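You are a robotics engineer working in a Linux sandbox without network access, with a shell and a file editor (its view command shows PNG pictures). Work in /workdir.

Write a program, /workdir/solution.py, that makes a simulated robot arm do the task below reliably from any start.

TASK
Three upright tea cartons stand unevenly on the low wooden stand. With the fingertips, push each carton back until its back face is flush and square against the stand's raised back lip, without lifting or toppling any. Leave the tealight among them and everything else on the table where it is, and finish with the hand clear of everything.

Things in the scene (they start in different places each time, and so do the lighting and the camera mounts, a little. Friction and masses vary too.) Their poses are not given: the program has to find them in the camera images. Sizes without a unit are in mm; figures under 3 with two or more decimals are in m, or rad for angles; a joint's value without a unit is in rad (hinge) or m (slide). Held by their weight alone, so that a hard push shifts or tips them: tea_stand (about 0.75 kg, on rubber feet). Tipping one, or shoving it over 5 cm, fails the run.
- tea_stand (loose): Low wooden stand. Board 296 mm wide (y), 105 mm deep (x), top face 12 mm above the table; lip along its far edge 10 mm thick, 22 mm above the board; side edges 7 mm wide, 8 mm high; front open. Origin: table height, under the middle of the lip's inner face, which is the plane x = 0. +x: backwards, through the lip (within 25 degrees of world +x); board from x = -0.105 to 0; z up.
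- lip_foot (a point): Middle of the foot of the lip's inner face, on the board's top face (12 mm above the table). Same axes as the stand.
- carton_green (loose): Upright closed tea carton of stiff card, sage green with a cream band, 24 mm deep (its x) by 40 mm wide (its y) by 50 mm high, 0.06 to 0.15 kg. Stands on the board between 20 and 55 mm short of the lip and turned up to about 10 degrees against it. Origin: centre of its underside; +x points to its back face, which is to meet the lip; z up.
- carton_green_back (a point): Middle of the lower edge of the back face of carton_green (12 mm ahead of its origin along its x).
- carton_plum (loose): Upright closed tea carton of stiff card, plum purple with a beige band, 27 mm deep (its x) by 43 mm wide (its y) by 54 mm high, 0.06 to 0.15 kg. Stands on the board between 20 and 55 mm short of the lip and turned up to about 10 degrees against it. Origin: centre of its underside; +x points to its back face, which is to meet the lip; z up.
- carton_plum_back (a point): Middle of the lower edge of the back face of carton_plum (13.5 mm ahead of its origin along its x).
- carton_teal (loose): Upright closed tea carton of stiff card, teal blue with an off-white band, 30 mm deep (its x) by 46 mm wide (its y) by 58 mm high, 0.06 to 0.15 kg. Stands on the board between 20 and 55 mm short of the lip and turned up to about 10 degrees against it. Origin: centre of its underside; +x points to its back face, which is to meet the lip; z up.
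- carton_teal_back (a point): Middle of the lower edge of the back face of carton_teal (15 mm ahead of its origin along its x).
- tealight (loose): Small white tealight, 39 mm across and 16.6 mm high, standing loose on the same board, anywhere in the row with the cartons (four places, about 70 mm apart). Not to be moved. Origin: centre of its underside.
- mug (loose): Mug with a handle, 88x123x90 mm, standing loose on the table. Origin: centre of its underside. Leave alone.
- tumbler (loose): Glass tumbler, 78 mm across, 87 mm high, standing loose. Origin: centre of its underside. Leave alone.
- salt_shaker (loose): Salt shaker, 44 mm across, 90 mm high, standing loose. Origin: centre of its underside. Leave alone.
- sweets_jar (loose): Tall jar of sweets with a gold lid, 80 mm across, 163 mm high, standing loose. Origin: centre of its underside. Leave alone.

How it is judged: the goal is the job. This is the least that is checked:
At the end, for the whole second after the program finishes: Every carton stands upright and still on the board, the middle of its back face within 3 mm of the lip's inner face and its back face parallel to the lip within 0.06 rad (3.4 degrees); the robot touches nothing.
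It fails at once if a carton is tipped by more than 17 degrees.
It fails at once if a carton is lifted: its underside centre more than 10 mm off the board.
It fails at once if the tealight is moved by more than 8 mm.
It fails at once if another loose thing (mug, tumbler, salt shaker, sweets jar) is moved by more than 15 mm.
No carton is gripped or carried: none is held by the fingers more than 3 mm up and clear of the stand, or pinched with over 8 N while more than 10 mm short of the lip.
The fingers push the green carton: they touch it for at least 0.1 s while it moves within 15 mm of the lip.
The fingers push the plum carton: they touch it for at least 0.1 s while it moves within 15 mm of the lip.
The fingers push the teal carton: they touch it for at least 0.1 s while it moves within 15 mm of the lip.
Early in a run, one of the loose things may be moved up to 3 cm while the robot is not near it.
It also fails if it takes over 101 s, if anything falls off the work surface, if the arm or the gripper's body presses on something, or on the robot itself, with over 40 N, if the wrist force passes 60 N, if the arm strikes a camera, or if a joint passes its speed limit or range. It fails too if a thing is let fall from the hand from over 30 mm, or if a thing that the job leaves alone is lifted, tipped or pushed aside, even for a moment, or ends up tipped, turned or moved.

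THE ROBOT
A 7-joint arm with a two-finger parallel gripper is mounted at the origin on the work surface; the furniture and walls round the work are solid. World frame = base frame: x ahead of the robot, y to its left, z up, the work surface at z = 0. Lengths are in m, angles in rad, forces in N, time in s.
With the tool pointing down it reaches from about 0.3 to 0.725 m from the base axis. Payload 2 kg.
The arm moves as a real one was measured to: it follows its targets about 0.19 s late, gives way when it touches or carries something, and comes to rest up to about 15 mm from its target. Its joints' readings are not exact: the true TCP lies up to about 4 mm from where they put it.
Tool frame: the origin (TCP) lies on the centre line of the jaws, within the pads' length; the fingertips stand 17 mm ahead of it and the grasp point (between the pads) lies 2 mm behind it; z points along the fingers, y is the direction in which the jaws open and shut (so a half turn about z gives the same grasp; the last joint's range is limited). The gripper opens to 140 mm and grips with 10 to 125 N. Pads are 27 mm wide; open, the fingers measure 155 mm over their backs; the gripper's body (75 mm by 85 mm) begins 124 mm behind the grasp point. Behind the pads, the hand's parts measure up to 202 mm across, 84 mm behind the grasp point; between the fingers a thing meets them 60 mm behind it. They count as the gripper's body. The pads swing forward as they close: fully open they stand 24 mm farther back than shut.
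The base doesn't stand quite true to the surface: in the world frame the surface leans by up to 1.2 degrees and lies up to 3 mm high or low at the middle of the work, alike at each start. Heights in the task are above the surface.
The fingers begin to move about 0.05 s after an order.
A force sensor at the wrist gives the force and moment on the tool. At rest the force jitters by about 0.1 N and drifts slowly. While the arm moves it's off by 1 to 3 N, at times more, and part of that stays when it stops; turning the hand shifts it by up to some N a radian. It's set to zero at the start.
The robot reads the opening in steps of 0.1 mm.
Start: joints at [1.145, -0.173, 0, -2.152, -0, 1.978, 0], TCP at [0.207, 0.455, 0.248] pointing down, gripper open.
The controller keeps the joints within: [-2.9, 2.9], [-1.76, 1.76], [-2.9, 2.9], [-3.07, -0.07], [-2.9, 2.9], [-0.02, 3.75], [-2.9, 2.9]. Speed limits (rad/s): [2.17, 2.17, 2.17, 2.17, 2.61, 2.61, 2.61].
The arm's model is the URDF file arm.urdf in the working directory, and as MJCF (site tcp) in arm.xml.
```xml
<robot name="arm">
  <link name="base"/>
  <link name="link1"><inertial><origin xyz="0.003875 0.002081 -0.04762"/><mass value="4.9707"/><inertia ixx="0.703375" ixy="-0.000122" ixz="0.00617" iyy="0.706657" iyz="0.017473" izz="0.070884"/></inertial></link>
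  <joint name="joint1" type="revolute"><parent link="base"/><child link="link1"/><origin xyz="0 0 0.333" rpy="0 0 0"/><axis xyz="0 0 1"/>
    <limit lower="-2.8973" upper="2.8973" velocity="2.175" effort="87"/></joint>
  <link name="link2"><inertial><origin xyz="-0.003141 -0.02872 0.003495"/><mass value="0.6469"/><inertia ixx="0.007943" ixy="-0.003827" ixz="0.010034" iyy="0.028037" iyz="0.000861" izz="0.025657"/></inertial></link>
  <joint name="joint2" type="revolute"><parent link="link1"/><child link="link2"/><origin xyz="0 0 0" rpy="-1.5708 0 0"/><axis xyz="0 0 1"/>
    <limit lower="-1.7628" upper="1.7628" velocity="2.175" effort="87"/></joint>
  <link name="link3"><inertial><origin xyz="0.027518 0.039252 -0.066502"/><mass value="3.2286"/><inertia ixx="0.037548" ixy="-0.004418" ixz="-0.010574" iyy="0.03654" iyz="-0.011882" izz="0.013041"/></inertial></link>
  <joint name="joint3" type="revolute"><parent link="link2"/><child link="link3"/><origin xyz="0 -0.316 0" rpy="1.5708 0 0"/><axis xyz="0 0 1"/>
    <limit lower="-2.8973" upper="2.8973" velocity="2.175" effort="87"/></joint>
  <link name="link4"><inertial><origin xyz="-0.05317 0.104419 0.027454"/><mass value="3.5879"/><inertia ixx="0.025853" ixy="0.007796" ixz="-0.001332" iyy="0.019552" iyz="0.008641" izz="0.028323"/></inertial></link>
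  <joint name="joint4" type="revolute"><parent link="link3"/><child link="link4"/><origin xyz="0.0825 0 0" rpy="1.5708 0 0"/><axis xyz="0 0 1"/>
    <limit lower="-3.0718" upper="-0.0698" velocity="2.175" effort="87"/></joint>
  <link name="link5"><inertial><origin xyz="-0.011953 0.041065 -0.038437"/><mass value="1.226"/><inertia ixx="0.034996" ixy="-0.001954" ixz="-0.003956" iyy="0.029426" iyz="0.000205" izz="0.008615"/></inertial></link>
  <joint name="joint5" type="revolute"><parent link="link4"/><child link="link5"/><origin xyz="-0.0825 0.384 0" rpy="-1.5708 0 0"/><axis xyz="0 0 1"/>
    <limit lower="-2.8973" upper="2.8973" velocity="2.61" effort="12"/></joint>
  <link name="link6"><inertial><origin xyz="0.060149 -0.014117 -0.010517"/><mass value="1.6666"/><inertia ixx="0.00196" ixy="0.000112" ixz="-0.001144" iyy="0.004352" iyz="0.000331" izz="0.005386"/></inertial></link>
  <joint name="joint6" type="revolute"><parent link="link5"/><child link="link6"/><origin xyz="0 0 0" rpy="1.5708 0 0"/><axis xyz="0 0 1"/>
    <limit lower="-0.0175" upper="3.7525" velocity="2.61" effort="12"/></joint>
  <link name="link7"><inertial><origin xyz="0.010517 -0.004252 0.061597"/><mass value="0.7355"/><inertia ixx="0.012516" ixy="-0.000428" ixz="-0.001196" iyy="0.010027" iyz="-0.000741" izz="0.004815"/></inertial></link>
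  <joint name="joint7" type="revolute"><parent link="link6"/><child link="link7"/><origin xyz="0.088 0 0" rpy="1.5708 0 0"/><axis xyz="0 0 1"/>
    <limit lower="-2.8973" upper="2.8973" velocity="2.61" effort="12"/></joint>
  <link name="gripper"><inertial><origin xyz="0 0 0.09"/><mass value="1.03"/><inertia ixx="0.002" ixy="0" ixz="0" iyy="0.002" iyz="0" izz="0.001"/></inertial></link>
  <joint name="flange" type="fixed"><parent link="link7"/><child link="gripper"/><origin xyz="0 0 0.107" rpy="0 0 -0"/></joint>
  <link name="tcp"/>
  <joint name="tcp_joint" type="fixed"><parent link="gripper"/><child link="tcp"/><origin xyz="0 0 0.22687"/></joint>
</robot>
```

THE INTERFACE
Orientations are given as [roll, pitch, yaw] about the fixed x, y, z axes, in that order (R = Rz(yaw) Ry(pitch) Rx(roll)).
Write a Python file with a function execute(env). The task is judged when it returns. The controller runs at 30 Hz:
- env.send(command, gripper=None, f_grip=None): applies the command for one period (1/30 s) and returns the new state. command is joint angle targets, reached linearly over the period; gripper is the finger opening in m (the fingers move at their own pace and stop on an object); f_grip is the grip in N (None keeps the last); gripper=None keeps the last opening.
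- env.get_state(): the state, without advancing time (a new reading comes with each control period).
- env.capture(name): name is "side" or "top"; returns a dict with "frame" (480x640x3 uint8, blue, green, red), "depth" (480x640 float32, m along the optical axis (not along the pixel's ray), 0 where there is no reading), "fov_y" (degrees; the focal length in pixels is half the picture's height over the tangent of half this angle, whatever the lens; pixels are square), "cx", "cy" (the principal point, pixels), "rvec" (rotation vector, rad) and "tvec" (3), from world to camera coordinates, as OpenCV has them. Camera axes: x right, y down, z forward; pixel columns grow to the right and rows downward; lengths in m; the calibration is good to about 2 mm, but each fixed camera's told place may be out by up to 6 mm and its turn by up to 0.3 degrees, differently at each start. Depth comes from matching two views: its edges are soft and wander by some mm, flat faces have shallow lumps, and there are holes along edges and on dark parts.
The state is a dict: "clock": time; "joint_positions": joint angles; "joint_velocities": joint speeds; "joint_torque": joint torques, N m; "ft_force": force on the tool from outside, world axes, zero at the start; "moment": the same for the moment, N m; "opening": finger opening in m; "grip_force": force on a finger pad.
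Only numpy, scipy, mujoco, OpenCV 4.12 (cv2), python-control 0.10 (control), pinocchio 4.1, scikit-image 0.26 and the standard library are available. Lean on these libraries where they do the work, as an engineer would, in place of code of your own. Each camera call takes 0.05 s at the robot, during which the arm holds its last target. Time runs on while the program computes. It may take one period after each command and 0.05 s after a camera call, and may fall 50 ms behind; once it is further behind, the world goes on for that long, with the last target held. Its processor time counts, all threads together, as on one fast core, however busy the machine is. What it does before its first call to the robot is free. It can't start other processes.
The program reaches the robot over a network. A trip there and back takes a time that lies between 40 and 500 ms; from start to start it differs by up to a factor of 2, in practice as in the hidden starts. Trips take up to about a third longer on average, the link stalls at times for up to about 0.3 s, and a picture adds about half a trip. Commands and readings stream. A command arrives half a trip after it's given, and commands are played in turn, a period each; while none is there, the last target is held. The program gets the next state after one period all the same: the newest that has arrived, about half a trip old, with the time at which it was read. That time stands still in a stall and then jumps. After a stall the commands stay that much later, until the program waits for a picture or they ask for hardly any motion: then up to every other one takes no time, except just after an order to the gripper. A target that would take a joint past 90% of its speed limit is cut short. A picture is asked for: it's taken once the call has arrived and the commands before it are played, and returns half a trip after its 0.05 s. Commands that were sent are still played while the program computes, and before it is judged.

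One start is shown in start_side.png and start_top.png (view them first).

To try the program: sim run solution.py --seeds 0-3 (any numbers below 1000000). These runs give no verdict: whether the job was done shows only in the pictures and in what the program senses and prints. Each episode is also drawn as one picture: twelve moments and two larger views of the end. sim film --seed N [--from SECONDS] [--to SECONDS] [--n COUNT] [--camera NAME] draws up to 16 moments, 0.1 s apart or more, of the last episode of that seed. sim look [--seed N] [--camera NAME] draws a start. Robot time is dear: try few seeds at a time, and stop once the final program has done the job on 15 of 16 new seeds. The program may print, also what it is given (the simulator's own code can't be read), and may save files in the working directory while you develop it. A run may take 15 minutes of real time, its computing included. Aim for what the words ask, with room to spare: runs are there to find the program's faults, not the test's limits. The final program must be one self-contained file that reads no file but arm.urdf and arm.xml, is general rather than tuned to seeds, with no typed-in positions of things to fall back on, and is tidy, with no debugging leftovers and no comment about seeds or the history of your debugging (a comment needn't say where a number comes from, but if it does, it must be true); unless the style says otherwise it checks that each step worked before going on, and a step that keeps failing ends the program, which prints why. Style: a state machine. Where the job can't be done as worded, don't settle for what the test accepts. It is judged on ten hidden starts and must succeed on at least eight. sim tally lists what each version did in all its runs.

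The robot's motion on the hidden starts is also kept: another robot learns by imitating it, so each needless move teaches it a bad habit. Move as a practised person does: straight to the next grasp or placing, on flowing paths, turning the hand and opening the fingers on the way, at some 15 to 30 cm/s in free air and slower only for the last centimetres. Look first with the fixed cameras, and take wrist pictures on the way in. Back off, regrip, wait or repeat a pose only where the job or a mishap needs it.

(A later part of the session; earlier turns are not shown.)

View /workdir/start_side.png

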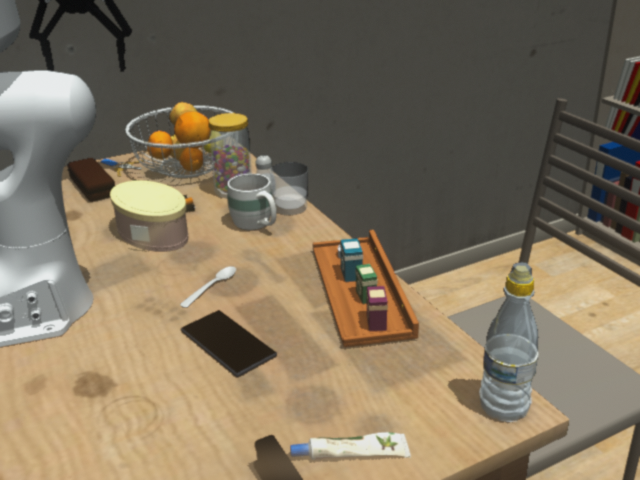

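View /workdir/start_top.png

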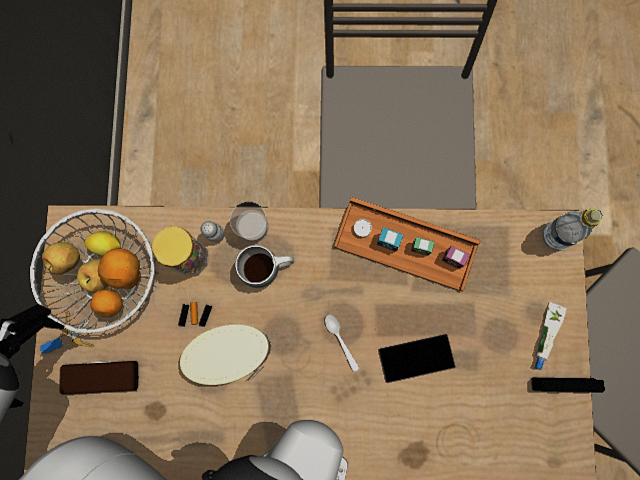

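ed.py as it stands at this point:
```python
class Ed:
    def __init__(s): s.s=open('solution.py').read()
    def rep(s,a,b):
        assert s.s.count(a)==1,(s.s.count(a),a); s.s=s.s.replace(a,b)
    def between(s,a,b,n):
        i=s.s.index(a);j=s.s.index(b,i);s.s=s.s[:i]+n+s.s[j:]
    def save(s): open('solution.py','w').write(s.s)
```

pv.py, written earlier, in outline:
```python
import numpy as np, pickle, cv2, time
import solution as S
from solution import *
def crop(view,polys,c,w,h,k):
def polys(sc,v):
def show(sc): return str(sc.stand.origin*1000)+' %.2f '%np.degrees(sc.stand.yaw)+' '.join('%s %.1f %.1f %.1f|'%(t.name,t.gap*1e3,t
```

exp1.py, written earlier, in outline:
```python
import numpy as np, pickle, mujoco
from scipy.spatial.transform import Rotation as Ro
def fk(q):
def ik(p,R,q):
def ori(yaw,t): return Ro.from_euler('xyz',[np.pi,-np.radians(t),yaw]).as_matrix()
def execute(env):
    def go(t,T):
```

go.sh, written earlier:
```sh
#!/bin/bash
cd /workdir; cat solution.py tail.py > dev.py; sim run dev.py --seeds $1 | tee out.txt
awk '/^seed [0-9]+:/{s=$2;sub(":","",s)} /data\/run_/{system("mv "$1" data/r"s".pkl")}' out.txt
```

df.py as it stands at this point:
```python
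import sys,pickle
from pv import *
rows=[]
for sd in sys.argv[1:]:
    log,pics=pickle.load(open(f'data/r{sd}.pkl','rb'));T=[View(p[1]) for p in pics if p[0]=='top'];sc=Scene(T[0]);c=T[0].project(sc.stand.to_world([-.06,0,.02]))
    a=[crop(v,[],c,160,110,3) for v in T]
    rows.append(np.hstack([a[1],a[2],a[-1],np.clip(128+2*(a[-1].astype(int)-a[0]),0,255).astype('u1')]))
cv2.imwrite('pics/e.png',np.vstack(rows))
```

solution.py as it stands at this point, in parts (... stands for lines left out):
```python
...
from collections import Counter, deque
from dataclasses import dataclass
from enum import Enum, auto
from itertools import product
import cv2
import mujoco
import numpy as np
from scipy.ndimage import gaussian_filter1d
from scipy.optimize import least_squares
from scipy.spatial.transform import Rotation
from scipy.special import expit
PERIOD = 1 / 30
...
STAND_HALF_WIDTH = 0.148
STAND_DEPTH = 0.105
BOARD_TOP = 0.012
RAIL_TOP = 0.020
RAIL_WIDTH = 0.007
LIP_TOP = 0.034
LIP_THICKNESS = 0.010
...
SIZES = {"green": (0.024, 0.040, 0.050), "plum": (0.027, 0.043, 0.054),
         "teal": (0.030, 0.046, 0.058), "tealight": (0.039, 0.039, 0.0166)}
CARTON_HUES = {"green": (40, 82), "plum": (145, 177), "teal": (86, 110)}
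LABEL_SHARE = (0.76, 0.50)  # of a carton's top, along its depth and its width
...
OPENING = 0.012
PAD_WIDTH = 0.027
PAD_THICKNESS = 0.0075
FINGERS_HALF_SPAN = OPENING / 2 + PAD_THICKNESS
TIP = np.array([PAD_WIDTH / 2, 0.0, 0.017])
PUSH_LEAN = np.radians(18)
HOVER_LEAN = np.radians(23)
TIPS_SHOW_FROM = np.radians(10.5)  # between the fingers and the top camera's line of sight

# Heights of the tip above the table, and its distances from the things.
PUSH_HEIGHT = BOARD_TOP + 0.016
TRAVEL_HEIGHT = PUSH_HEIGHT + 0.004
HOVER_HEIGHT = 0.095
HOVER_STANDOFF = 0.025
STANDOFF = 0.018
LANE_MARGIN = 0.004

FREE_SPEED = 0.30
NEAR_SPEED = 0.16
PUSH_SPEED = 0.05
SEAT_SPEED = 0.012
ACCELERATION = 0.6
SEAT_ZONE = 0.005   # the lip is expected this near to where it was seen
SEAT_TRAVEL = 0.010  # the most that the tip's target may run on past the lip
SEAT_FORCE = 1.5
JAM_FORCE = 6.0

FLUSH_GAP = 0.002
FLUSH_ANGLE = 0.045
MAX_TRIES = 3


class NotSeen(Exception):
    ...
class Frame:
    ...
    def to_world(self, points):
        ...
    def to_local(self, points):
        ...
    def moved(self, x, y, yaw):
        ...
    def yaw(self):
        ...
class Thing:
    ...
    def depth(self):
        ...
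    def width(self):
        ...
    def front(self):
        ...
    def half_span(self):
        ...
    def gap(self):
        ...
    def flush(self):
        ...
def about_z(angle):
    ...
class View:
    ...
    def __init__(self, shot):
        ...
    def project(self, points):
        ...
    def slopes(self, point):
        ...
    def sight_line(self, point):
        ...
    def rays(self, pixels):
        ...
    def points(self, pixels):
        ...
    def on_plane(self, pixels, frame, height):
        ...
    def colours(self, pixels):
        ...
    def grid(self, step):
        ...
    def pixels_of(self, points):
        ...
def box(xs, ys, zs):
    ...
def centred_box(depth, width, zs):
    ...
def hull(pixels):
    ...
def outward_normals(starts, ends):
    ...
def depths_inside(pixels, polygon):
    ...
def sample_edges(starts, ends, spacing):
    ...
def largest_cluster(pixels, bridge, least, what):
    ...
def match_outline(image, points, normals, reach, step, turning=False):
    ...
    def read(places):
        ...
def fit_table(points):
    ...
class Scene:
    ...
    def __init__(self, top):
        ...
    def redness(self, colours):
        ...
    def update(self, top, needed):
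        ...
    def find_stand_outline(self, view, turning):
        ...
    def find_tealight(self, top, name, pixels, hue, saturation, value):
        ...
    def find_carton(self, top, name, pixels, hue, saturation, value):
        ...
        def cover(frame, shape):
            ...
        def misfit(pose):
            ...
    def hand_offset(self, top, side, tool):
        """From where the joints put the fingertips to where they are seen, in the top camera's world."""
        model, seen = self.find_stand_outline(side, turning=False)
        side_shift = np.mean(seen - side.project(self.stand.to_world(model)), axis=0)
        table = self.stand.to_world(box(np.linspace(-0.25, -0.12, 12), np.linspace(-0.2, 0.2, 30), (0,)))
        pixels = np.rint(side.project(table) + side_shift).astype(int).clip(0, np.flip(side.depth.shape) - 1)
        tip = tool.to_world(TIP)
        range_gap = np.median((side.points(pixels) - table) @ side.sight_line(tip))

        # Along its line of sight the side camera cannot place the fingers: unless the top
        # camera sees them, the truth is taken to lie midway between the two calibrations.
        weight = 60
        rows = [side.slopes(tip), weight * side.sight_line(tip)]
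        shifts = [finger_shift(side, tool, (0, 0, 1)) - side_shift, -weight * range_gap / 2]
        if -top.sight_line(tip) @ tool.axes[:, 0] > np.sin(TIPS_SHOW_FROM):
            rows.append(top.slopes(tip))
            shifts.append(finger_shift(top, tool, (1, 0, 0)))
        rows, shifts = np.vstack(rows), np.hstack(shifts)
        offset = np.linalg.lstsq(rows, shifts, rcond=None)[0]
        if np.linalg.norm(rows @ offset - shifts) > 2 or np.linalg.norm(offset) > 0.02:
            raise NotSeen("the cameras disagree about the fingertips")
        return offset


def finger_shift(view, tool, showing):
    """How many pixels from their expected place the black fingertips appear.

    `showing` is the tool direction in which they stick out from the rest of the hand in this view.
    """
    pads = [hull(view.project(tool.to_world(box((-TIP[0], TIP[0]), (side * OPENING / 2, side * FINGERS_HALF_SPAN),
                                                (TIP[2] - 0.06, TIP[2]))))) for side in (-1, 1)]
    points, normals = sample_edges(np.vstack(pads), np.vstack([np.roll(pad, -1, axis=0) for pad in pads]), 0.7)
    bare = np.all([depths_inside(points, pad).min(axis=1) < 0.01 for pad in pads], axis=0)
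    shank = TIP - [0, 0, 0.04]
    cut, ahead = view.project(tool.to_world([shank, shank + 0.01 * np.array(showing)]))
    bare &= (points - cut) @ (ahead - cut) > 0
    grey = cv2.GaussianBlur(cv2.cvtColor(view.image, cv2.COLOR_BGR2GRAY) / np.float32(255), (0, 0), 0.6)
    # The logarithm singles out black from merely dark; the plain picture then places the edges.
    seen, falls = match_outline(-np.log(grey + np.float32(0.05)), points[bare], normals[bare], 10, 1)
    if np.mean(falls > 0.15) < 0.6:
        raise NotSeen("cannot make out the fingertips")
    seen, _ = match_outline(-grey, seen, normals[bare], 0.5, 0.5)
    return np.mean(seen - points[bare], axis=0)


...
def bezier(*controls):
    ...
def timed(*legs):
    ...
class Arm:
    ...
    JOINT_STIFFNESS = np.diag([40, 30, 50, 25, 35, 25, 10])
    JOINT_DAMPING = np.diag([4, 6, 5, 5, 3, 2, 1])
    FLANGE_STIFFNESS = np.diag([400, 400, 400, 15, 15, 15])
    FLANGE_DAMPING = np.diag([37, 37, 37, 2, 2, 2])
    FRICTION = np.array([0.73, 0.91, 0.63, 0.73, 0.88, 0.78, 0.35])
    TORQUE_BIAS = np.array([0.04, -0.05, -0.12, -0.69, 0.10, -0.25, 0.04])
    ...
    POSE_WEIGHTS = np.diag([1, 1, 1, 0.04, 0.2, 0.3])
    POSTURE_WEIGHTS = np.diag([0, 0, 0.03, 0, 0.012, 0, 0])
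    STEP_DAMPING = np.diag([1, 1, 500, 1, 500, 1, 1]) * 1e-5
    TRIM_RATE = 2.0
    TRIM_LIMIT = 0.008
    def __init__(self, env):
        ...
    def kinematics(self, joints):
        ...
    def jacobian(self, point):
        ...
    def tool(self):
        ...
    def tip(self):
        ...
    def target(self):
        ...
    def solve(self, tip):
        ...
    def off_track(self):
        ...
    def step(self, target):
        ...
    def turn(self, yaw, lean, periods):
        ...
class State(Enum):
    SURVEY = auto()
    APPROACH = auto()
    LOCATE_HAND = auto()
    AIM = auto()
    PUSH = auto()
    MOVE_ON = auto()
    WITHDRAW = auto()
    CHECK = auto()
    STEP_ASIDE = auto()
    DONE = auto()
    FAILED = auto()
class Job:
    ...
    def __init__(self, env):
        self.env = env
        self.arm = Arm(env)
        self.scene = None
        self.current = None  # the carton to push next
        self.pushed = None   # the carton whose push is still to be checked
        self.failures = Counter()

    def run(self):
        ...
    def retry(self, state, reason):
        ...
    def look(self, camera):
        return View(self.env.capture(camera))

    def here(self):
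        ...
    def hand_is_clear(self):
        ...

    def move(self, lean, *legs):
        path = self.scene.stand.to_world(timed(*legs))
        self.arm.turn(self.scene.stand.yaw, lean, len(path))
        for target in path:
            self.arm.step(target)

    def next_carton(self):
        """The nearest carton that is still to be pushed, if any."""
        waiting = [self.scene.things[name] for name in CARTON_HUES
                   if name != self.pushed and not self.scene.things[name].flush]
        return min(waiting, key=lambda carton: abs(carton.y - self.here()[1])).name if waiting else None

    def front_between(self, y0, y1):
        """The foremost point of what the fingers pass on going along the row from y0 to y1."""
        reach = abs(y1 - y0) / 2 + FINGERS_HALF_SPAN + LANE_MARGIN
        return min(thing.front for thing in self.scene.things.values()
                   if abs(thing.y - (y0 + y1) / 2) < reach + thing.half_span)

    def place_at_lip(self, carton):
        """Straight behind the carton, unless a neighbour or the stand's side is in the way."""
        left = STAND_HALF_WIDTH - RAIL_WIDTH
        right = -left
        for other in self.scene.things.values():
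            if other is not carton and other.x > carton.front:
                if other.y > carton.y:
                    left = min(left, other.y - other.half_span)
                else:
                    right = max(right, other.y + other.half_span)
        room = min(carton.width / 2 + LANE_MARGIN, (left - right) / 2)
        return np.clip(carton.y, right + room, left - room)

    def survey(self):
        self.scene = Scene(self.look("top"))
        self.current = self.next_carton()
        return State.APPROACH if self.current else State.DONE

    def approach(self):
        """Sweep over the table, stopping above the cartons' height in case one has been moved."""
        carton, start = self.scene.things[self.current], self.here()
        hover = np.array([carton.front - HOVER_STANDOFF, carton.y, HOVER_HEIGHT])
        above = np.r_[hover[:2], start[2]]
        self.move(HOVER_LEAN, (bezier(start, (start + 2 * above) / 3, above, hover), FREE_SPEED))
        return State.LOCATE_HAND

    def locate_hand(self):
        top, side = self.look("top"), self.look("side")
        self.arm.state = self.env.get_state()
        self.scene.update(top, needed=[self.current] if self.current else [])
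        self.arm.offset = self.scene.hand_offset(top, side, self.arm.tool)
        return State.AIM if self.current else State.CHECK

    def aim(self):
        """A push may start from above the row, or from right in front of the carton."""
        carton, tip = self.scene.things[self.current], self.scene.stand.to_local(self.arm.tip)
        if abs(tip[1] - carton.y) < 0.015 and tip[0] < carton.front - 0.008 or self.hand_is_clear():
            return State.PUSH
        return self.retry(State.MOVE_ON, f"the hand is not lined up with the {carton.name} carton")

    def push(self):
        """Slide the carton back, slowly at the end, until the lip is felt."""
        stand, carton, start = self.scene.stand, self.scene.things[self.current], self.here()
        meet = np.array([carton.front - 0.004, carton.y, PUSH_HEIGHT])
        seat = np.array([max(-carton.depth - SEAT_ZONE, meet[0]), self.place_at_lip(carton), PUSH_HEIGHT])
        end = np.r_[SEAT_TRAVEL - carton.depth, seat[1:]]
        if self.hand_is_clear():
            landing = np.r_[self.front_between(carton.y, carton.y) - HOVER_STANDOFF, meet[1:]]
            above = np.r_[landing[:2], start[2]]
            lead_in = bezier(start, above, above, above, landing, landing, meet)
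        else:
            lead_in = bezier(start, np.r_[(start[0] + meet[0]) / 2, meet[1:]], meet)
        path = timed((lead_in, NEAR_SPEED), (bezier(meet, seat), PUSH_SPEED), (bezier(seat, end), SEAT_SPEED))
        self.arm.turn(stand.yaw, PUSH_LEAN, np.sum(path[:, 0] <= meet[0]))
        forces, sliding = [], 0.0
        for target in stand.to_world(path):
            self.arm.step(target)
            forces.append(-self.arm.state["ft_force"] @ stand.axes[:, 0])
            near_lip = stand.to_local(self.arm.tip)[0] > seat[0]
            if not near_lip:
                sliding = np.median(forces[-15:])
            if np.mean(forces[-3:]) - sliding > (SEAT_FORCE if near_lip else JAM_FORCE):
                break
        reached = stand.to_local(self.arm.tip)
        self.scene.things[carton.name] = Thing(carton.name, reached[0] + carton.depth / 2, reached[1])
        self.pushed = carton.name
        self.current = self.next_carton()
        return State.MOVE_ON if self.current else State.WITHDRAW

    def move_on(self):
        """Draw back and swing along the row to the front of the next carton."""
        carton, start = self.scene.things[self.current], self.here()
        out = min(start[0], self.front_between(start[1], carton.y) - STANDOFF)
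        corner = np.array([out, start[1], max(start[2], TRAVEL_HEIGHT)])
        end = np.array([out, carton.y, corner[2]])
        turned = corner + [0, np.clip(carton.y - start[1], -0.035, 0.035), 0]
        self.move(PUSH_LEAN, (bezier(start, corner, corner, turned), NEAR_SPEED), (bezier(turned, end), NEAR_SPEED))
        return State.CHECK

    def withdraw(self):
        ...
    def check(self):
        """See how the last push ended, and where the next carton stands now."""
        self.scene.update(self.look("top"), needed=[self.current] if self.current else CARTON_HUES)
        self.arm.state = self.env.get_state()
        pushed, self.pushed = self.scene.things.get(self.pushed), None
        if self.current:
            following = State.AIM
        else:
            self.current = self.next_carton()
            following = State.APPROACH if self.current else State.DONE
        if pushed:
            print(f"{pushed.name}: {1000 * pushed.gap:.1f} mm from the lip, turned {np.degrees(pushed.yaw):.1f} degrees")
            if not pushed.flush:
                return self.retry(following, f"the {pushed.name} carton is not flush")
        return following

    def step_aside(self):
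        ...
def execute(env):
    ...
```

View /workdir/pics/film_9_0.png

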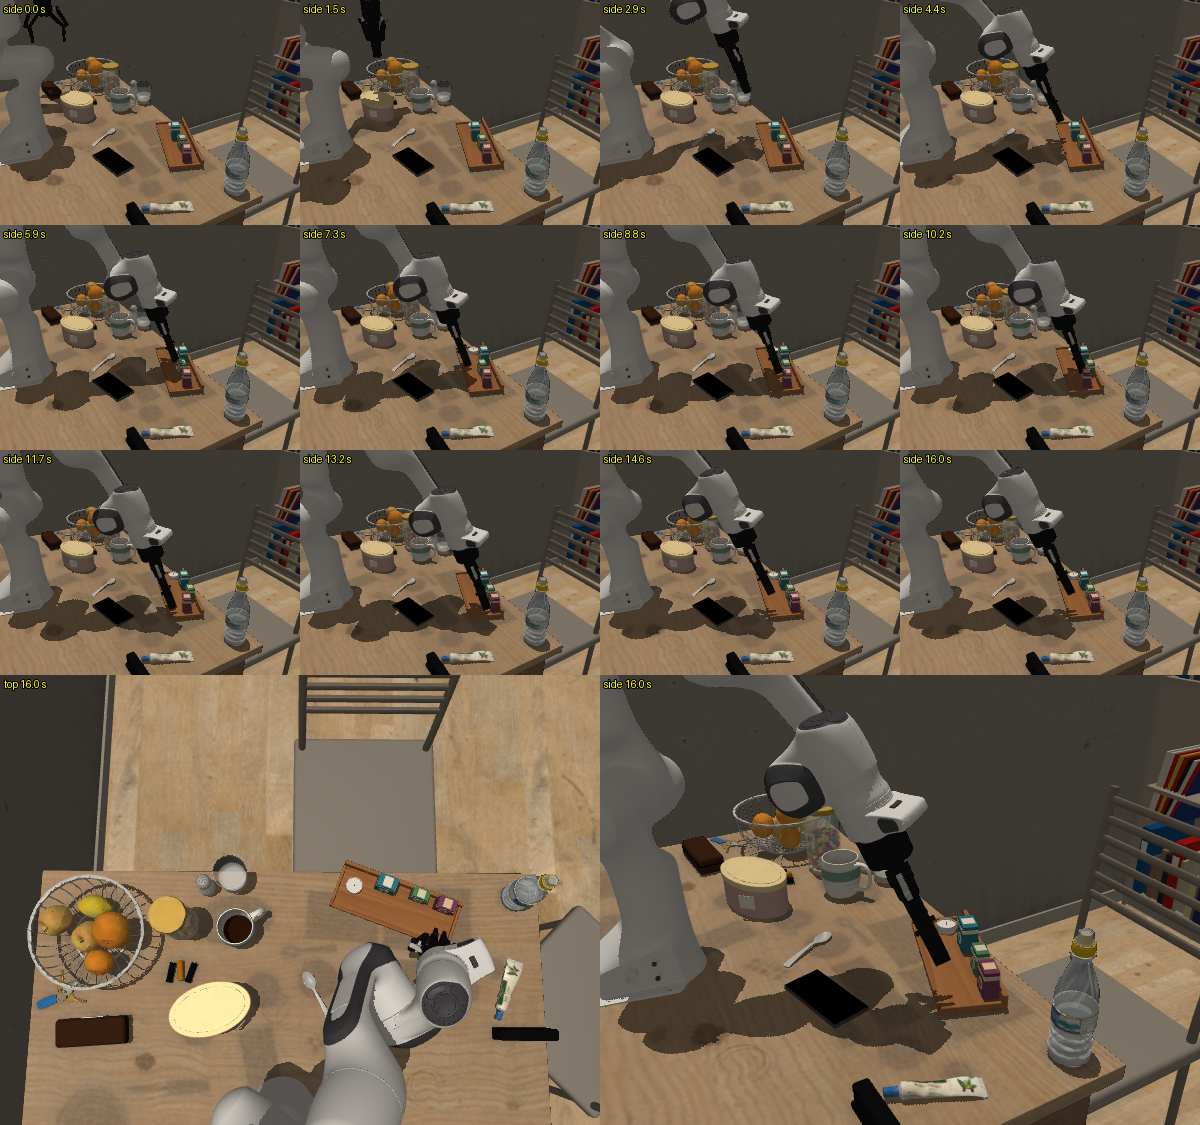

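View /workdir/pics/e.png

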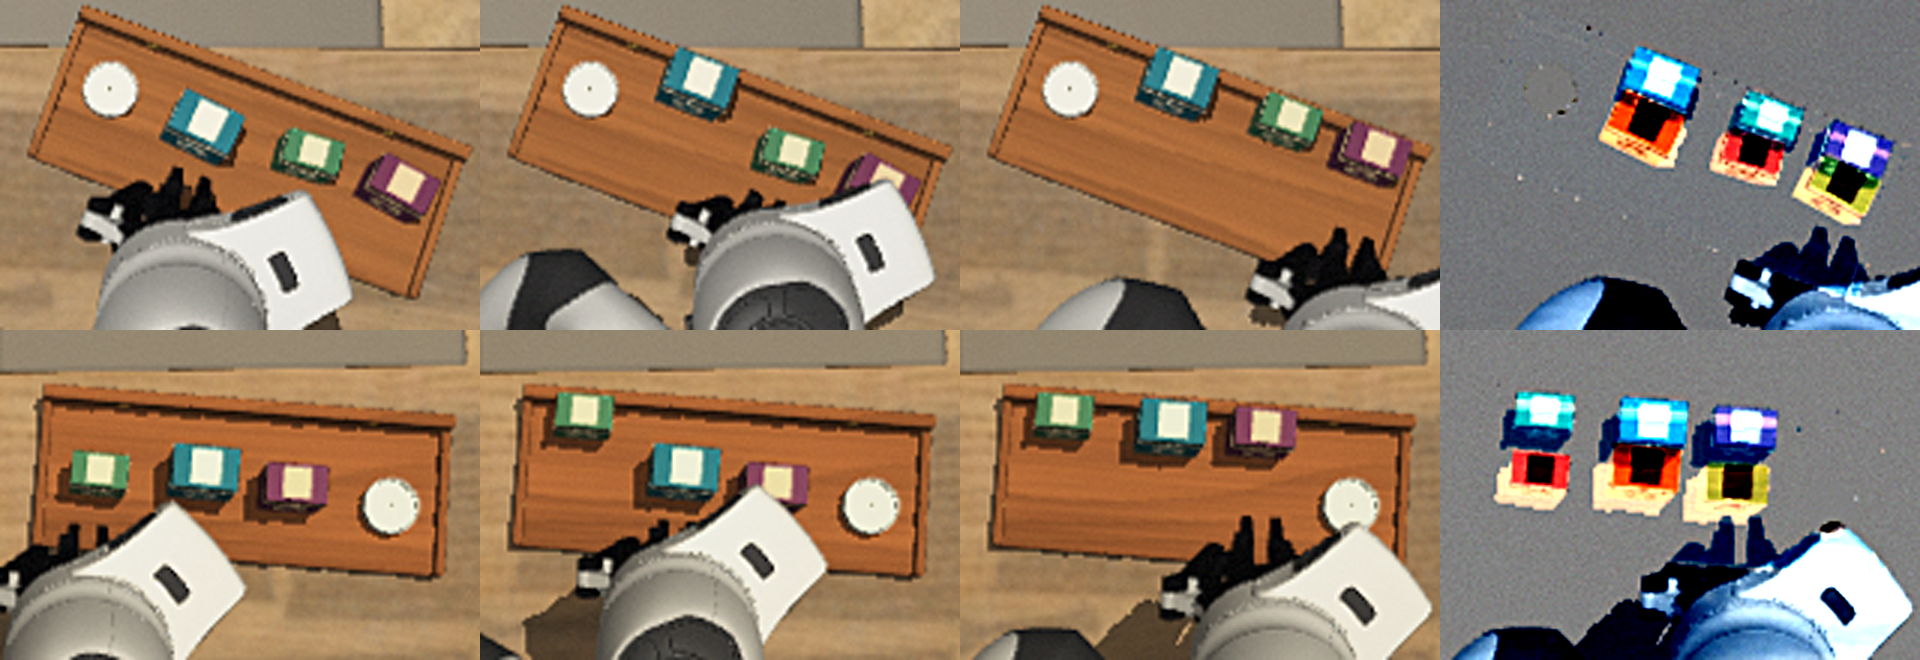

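```bash
cd /workdir; python - <<'E'
from ed import Ed
e=Ed()
e.rep("JAM_FORCE = 6.0","JAM_FORCE = 5.0")
e.rep("PUSH_HEIGHT = BOARD_TOP + 0.016","PUSH_HEIGHT = BOARD_TOP + 0.015")
e.rep("PUSH_HEIGHT + 0.004","PUSH_HEIGHT + 0.002")
e.rep("NEAR_SPEED = 0.16","NEAR_SPEED = 0.20")
e.between("        weight = 60\n","\n\ndef finger_shift",'''        rows = np.vstack([side.slopes(tip), RANGE_WEIGHT * side.sight_line(tip)])
        shifts = np.r_[finger_shift(side, tool, (0, 0, 1)) - side_shift, -RANGE_WEIGHT * range_gap / 2]
        offset = from_side = np.linalg.solve(rows, shifts)
        if -top.sight_line(tip) @ tool.axes[:, 0] > np.sin(TIPS_SHOW_FROM):
            shifts = np.r_[shifts, finger_shift(top, tool, (1, 0, 0))]
            offset = np.linalg.lstsq(np.vstack([rows, top.slopes(tip)]), shifts, rcond=None)[0]
        if np.linalg.norm(offset - from_side) > 0.01 or np.linalg.norm(offset) > 0.02:
            raise NotSeen("the cameras disagree about the fingertips")
        return offset
''')
e.rep("\n# Heights of the tip","RANGE_WEIGHT = 60  # pixels of misfit that a metre along the side camera's line of sight counts for\n\n# Heights of the tip")
e.rep("        self.failures = Counter()\n","        self.untouched = set(CARTON_HUES)\n        self.failures = Counter()\n")
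e.between("    def next_carton","    def front_between",'''    def measure(self, top):
        """Update the scene. With no carton left to push, all three must be in sight."""
        self.scene.update(top, needed=(self.current, self.pushed) if self.current else CARTON_HUES)

    def next_carton(self):
        """The nearest carton that is still to be pushed, if any."""
        things, y = self.scene.things, self.here()[1]
        waiting = [name for name in CARTON_HUES
                   if name != self.pushed and (name in self.untouched or not things[name].flush)]
        return min(waiting, key=lambda name: abs(things[name].y - y), default=None)

''')
e.between("    def place_at_lip","    def approach",'''    def lane(self, carton, half_width, from_x):
        """The carton's y, shifted if need be for a width to clear its neighbours and the stand's sides."""
        left = STAND_HALF_WIDTH - RAIL_WIDTH
        right = -left
        for other in self.scene.things.values():
            if other is not carton and other.x > from_x:
                if other.y > carton.y:
                    left = min(left, other.y - other.half_span)
                else:
                    right = max(right, other.y + other.half_span)
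        room = min(half_width + LANE_MARGIN, (left - right) / 2)
        return np.clip(carton.y, right + room, left - room)

    def survey(self):
        self.scene = Scene(self.look("top"))
        self.current = self.next_carton()
        return State.APPROACH

''')
e.between("    def locate_hand","    def move_on",'''    def locate_hand(self):
        top, side = self.look("top"), self.look("side")
        self.measure(top)
        self.arm.offset = self.scene.hand_offset(top, side, self.arm.tool)
        return State.AIM if self.current else State.CHECK

    def aim(self):
        """Push only from right in front of the carton."""
        carton, (x, y, _) = self.scene.things[self.current], self.here()
        if abs(y - carton.y) < 0.02 and x < self.front_between(y, carton.y) - 0.012:
            return State.PUSH
        return self.retry(State.MOVE_ON, f"the hand is not lined up with the {carton.name} carton")

    def push(self):
        """Slide the carton back, slowly at the end, until the lip is felt."""
        stand, carton, start = self.scene.stand, self.scene.things[self.current], self.here()
        meet = np.array([carton.front - 0.004, self.lane(carton, FINGERS_HALF_SPAN, -np.inf), PUSH_HEIGHT])
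        landing = np.r_[(2 * start[0] + meet[0]) / 3, meet[1:]]
        sidestep = self.lane(carton, carton.width / 2, carton.front) - carton.y
        seat = np.array([max(-carton.depth - SEAT_ZONE, carton.front), meet[1] + sidestep, PUSH_HEIGHT])
        end = np.r_[SEAT_TRAVEL - carton.depth, seat[1:]]
        path = timed((bezier(start, landing, landing, meet), NEAR_SPEED),
                     (bezier(meet, seat), PUSH_SPEED), (bezier(seat, end), SEAT_SPEED))
        self.arm.turn(stand.yaw, PUSH_LEAN, np.sum(path[:, 0] <= meet[0]))

        at_rest, forces, sliding = np.array(self.arm.state["ft_force"]), [], 0.0
        for target in stand.to_world(path):
            self.arm.step(target)
            forces.append((at_rest - self.arm.state["ft_force"]) @ stand.axes)
            force = np.mean(forces[-3:], axis=0)
            if stand.to_local(self.arm.tip)[0] < seat[0]:
                sliding = np.median(forces[-15:], axis=0)[0]
            elif force[0] - sliding > SEAT_FORCE:
                break
            if np.linalg.norm(force) > JAM_FORCE:
                print(f"The push on the {carton.name} carton met unexpected resistance.")
                break

        self.untouched.discard(carton.name)
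        self.pushed = carton.name
        self.current = self.next_carton()
        x, y, _ = stand.to_local(self.arm.tip)
        self.scene.things[carton.name] = Thing(carton.name, x + carton.depth / 2, y)
        return State.MOVE_ON if self.current else State.WITHDRAW

''')
e.rep("(bezier(turned, end), NEAR_SPEED))\n        return State.CHECK","(bezier(turned, end), NEAR_SPEED))\n        return State.CHECK if self.pushed else State.AIM")
e.rep('''        self.scene.update(self.look("top"), needed=[self.current] if self.current else CARTON_HUES)
        self.arm.state = self.env.get_state()
''','''        self.measure(self.look("top"))
''')
e.rep("        return View(self.env.capture(camera))\n","        view = View(self.env.capture(camera))\n        self.arm.state = self.env.get_state()\n        return view\n")
e.save()
E
cat > off.py <<'E'
import sys,copy
from pv import *
from exp1 import fk
rng=np.random.default_rng(0)
for sd in sys.argv[1:]:
    log,pics=pickle.load(open(f'data/r{sd}.pkl','rb'));sc=Scene(View(pics[0][1]));t,s=View(pics[1][1]),View(pics[2][1]);sc.update(t,());tool=Frame(*fk(pics[2][2]['joint_positions'])[:2])
    S.TIPS_SHOW_FROM=0;a=sc.hand_offset(t,s,tool);S.TIPS_SHOW_FROM=1;b=sc.hand_offset(t,s,tool);err=[]
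    for k in range(12):
        c=copy.deepcopy(sc);c.stand=c.stand.moved(.032*np.cos(k*.52),.032*np.sin(k*.52),rng.uniform(-.12,.12));c.update(t,());err.append(np.linalg.norm(c.stand.origin-sc.stand.origin))
    ends=[];fs=[]
    for i in range(1,len(log)):
        if log[i-1]['st']=='push' and log[i]['st']!='push':
            F=Frame(log[i]['so'],log[i]['sa']);ends.append(max(F.to_local(Frame(*fk(l['joint_positions'])[:2]).to_world(TIP)+l['offset'])[0] for l in log[i:i+12]))
            fs.append(np.median([l['ft_force']@F.axes[:,0] for l in log[i-30:i-10]])-np.median([l['ft_force']@F.axes[:,0] for l in log[i+3:i+9]]))
    print(sd,'rel %.1f'%np.degrees(np.arcsin(-t.sight_line(tool.to_world(TIP))@tool.axes[:,0])),'both',a*1e3,'side-only err',(b-a)*1e3,'moved-stand err %.1f'%(max(err)*1e3),'stop x',np.array(ends)*1e3,'F',np.array(fs))
E
./go.sh 2-5 | cut -c1-190; python off.py 0 1 2 3 4 5
```

```text
seed 2: ran (16.14 s)
  peaks (forces smoothed over 0.04 s; joint_speed as a share of its limit): {'wrist_N': 4.73, 'joint_speed': 0.43}
  printed:
     0.23 survey [ 509.6 -275.3    1.2] -19.17 green 42.4 36.1 -7.1| plum 36.9 -34.1 -6.0| teal 21.7 -103.6 2.3| teali 27.0 105.9 0.0| 
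     3.92 locate [ 509.6 -275.3    1.2] -19.17 green 42.3 36.1 -6.7| plum 36.8 -34.1 -6.4| teal 21.7 -103.6 2.3| teali 26.9 106.3 0.0| [3.4 0.6 2.7]
    green: -0.2 mm from the lip, turned -0.3 degrees
     8.13 check  [ 509.6 -275.5    1.2] -19.17 green -0.2 35.9 -0.3| plum 36.9 -33.9 -5.9| teal 21.7 -103.5 2.3| teali 27.3 106.6 0.0| 
    plum: -0.2 mm from the lip, turned -0.4 degrees
    11.73 check  [ 509.8 -275.4    1.2] -19.10 green -0.0 35.8 -0.3| plum -0.2 -35.9 -0.4| teal 21.9 -103.5 1.3| teali 27.4 105.5 0.0| 
    teal: 0.6 mm from the lip, turned -0.1 degrees
    14.80 check  [ 510.  -275.3    1.2] -18.95 green 0.0 35.7 -0.6| plum 0.1 -36.0 -0.5| teal 0.6 -107.7 -0.1| teali 27.0 106.0 0.0| 
    Done: all three cartons are flush against the lip.
    data/run_344329.pkl
seed 3: ran (17.54 s)
  peaks (forces smoothed over 0.04 s; joint_speed as a share of its limit): {'wrist_N': 5.15, 'joint_speed': 0.45}
  printed:
     0.17 survey [ 5.020e+02 -2.888e+02 -4.000e-01] -11.28 green 39.0 -34.7 -5.8| plum 46.2 104.2 0.4| teal 39.9 -104.5 8.5| teali 23.9 32.0 0.0| 
     3.88 locate [ 5.020e+02 -2.888e+02 -4.000e-01] -11.28 green 38.9 -34.7 -6.4| plum 46.1 104.2 -0.1| teal 39.9 -104.5 8.5| teali 23.9 32.0 0.0| [ 0.5 -5.3  0.7]
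    plum: 0.1 mm from the lip, turned 0.1 degrees
     8.42 check  [ 5.02e+02 -2.89e+02 -4.00e-01] -11.35 green 39.0 -34.5 -5.8| plum 0.1 102.3 0.1| teal 40.2 -104.5 11.1| teali 24.2 31.6 0.0| 
    green: 0.2 mm from the lip, turned 0.3 degrees
    12.34 check  [ 5.022e+02 -2.890e+02 -4.000e-01] -11.35 green 0.2 -36.7 0.3| plum 0.4 102.3 0.1| teal 40.0 -104.3 8.5| teali 24.4 31.5 0.0| 
    teal: 1.4 mm from the lip, turned -0.3 degrees
    16.15 check  [ 5.026e+02 -2.890e+02 -4.000e-01] -10.98 green 0.9 -36.8 -0.1| plum 0.1 102.2 -0.3| teal 1.4 -109.2 -0.3| teali 24.7 31.7 0.0| 
    Done: all three cartons are flush against the lip.
    data/run_429002.pkl
seed 4: ran (30.8 s)
  peaks (forces smoothed over 0.04 s; joint_speed as a share of its limit): {'wrist_N': 5.53, 'joint_speed': 0.39}
  printed:
     0.20 survey [ 513.  -252.4   -6.2] -19.27 green 24.4 36.7 -6.1| plum 29.2 105.2 -0.5| teal 32.4 -31.0 -2.3| teali 16.6 -101.0 0.0| 
     3.89 locate [ 512.9 -252.1   -6.2] -19.13 green 24.4 36.7 -6.1| plum 28.7 105.1 -0.4| teal 32.2 -31.1 -2.5| teali 16.9 -101.1 0.0| [-7.3  0.7 -3.3]
    Trying again: cannot see the plum carton.
    10.58 locate [ 513.2 -252.3   -6.2] -19.42 green 24.5 36.4 -5.9| plum -2.8 106.7 0.0| teal 32.3 -31.3 -2.2| teali 16.2 -101.2 0.0| [-6.9  0.6 -5.1]
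    Trying again: the hand is not lined up with the green carton.
    plum: -3.1 mm from the lip, turned 0.1 degrees
    Trying again: the plum carton is not flush.
    12.20 check  [ 513.  -252.4   -6.2] -19.27 green 24.1 36.7 -4.7| plum -3.1 106.9 0.1| teal 32.3 -31.3 -2.2| teali 16.3 -100.9 0.0| 
    green: -2.4 mm from the lip, turned -0.0 degrees
    Trying again: the green carton is not flush.
    16.18 check  [ 513.2 -252.6   -6.2] -19.50 green -2.4 38.3 -0.0| plum -2.5 106.9 0.4| teal 32.3 -31.1 -2.0| teali 15.8 -100.9 0.0| 
    teal: -2.2 mm from the lip, turned 0.1 degrees
    Trying again: the teal carton is not flush.
    19.62 check  [ 513.2 -252.5   -6.2] -19.35 green -2.4 38.3 0.0| plum -2.8 106.8 -0.3| teal -2.2 -33.3 0.1| teali 17.0 -101.0 0.0| 
    The push on the green carton met unexpected resistance.
    Trying again: cannot see the green carton.
    24.52 locate [ 513.2 -252.6   -6.2] -19.50 green -2.4 38.3 -0.1| plum -2.5 106.9 0.2| teal -3.1 -33.1 -0.2| teali 17.0 -101.0 0.0| [-8.4  0.8 -5.4]
    Trying again: the hand is not lined up with the plum carton.
    Trying again: cannot see the green carton.
    27.88 locate [ 513.2 -252.6   -6.2] -19.50 green -2.3 38.3 -0.3| plum -2.5 106.9 0.3| teal -2.9 -33.1 -0.3| teali 17.0 -101.0 0.0| [-8.3  0.6 -5.3]
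    Trying again: the hand is not lined up with the plum carton.
    Giving up after 3 tries: cannot see the green carton.
    data/run_424794.pkl
seed 5: ran (16.57 s)
  peaks (forces smoothed over 0.04 s; joint_speed as a share of its limit): {'wrist_N': 5.25, 'joint_speed': 0.46}
  printed:
     0.12 survey [ 502.5 -274.6   -3.1] -12.73 green 39.5 -31.8 7.5| plum 46.0 37.2 7.4| teal 27.7 -103.6 -4.7| teali 29.5 102.6 0.0| 
     4.04 locate [ 502.5 -274.5   -3.1] -12.80 green 39.4 -32.0 7.6| plum 46.0 37.0 7.5| teal 27.5 -103.8 -4.6| teali 29.7 102.6 0.0| [-2.9 -0.  -1.1]
    plum: -0.1 mm from the lip, turned -0.2 degrees
     8.10 check  [ 502.5 -274.7   -3.1] -12.88 green 39.4 -31.8 7.6| plum -0.1 33.5 -0.2| teal 27.4 -103.7 -4.3| teali 29.8 102.6 0.0| 
    green: 0.1 mm from the lip, turned -0.3 degrees
    12.03 check  [ 502.7 -274.9   -3.1] -12.80 green 0.1 -35.8 -0.3| plum 0.1 33.6 -0.3| teal 27.8 -103.4 -4.6| teali 29.9 102.8 0.0| 
    teal: 1.5 mm from the lip, turned -0.9 degrees
    15.22 check  [ 503.4 -274.4   -3.1] -12.35 green 0.9 -36.3 -0.7| plum 0.4 33.1 -0.7| teal 1.5 -106.7 -0.9| teali 29.7 102.4 0.0| 
    Done: all three cartons are flush against the lip.
    data/run_424834.pkl
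seed 2 drawn, picture: /workdir/pics/film_13_2.png
seed 3 drawn, picture: /workdir/pics/film_13_3.png
seed 4 drawn, picture: /workdir/pics/film_13_4.png
seed 5 drawn, picture: /workdir/pics/film_13_5.png
4 run
0 rel 12.2 both [1.8 0.1 6.5] side-only err [ 0.9  0.7 -0.5] moved-stand err 0.3 stop x [-28.3 -21.8 -24.6] F [2.2 2.6 2.4]
1 rel 11.0 both [-4.7  7.3 -0.9] side-only err [-2.  -3.6  2.2] moved-stand err 0.4 stop x [-23.2 -29.  -26.1] F [3.7 3.7 3.3]
2 rel 12.4 both [3.4 0.6 2.7] side-only err [-0.6 -1.5  1. ] moved-stand err 0.4 stop x [-23.4 -26.2 -29.2] F [2.7 2.9 2.9]
3 rel 13.0 both [ 0.5 -5.3  0.7] side-only err [ 0.7  0.4 -0.3] moved-stand err 0.4 stop x [-25.7 -22.2 -28.3] F [3.3 3.1 3.6]
4 rel 12.6 both [-7.3  0.7 -3.3] side-only err [ 0.7  1.6 -1. ] moved-stand err 0.3 stop x [-25.2 -22.1 -28.1 -22.2] F [3.3 2.6 2.7 3.6]
5 rel 12.4 both [-2.9 -0.  -1.1] side-only err [ 1.   2.2 -1.5] moved-stand err 0.3 stop x [-26.7 -23.  -28.8] F [3.  3.  2.9]
```

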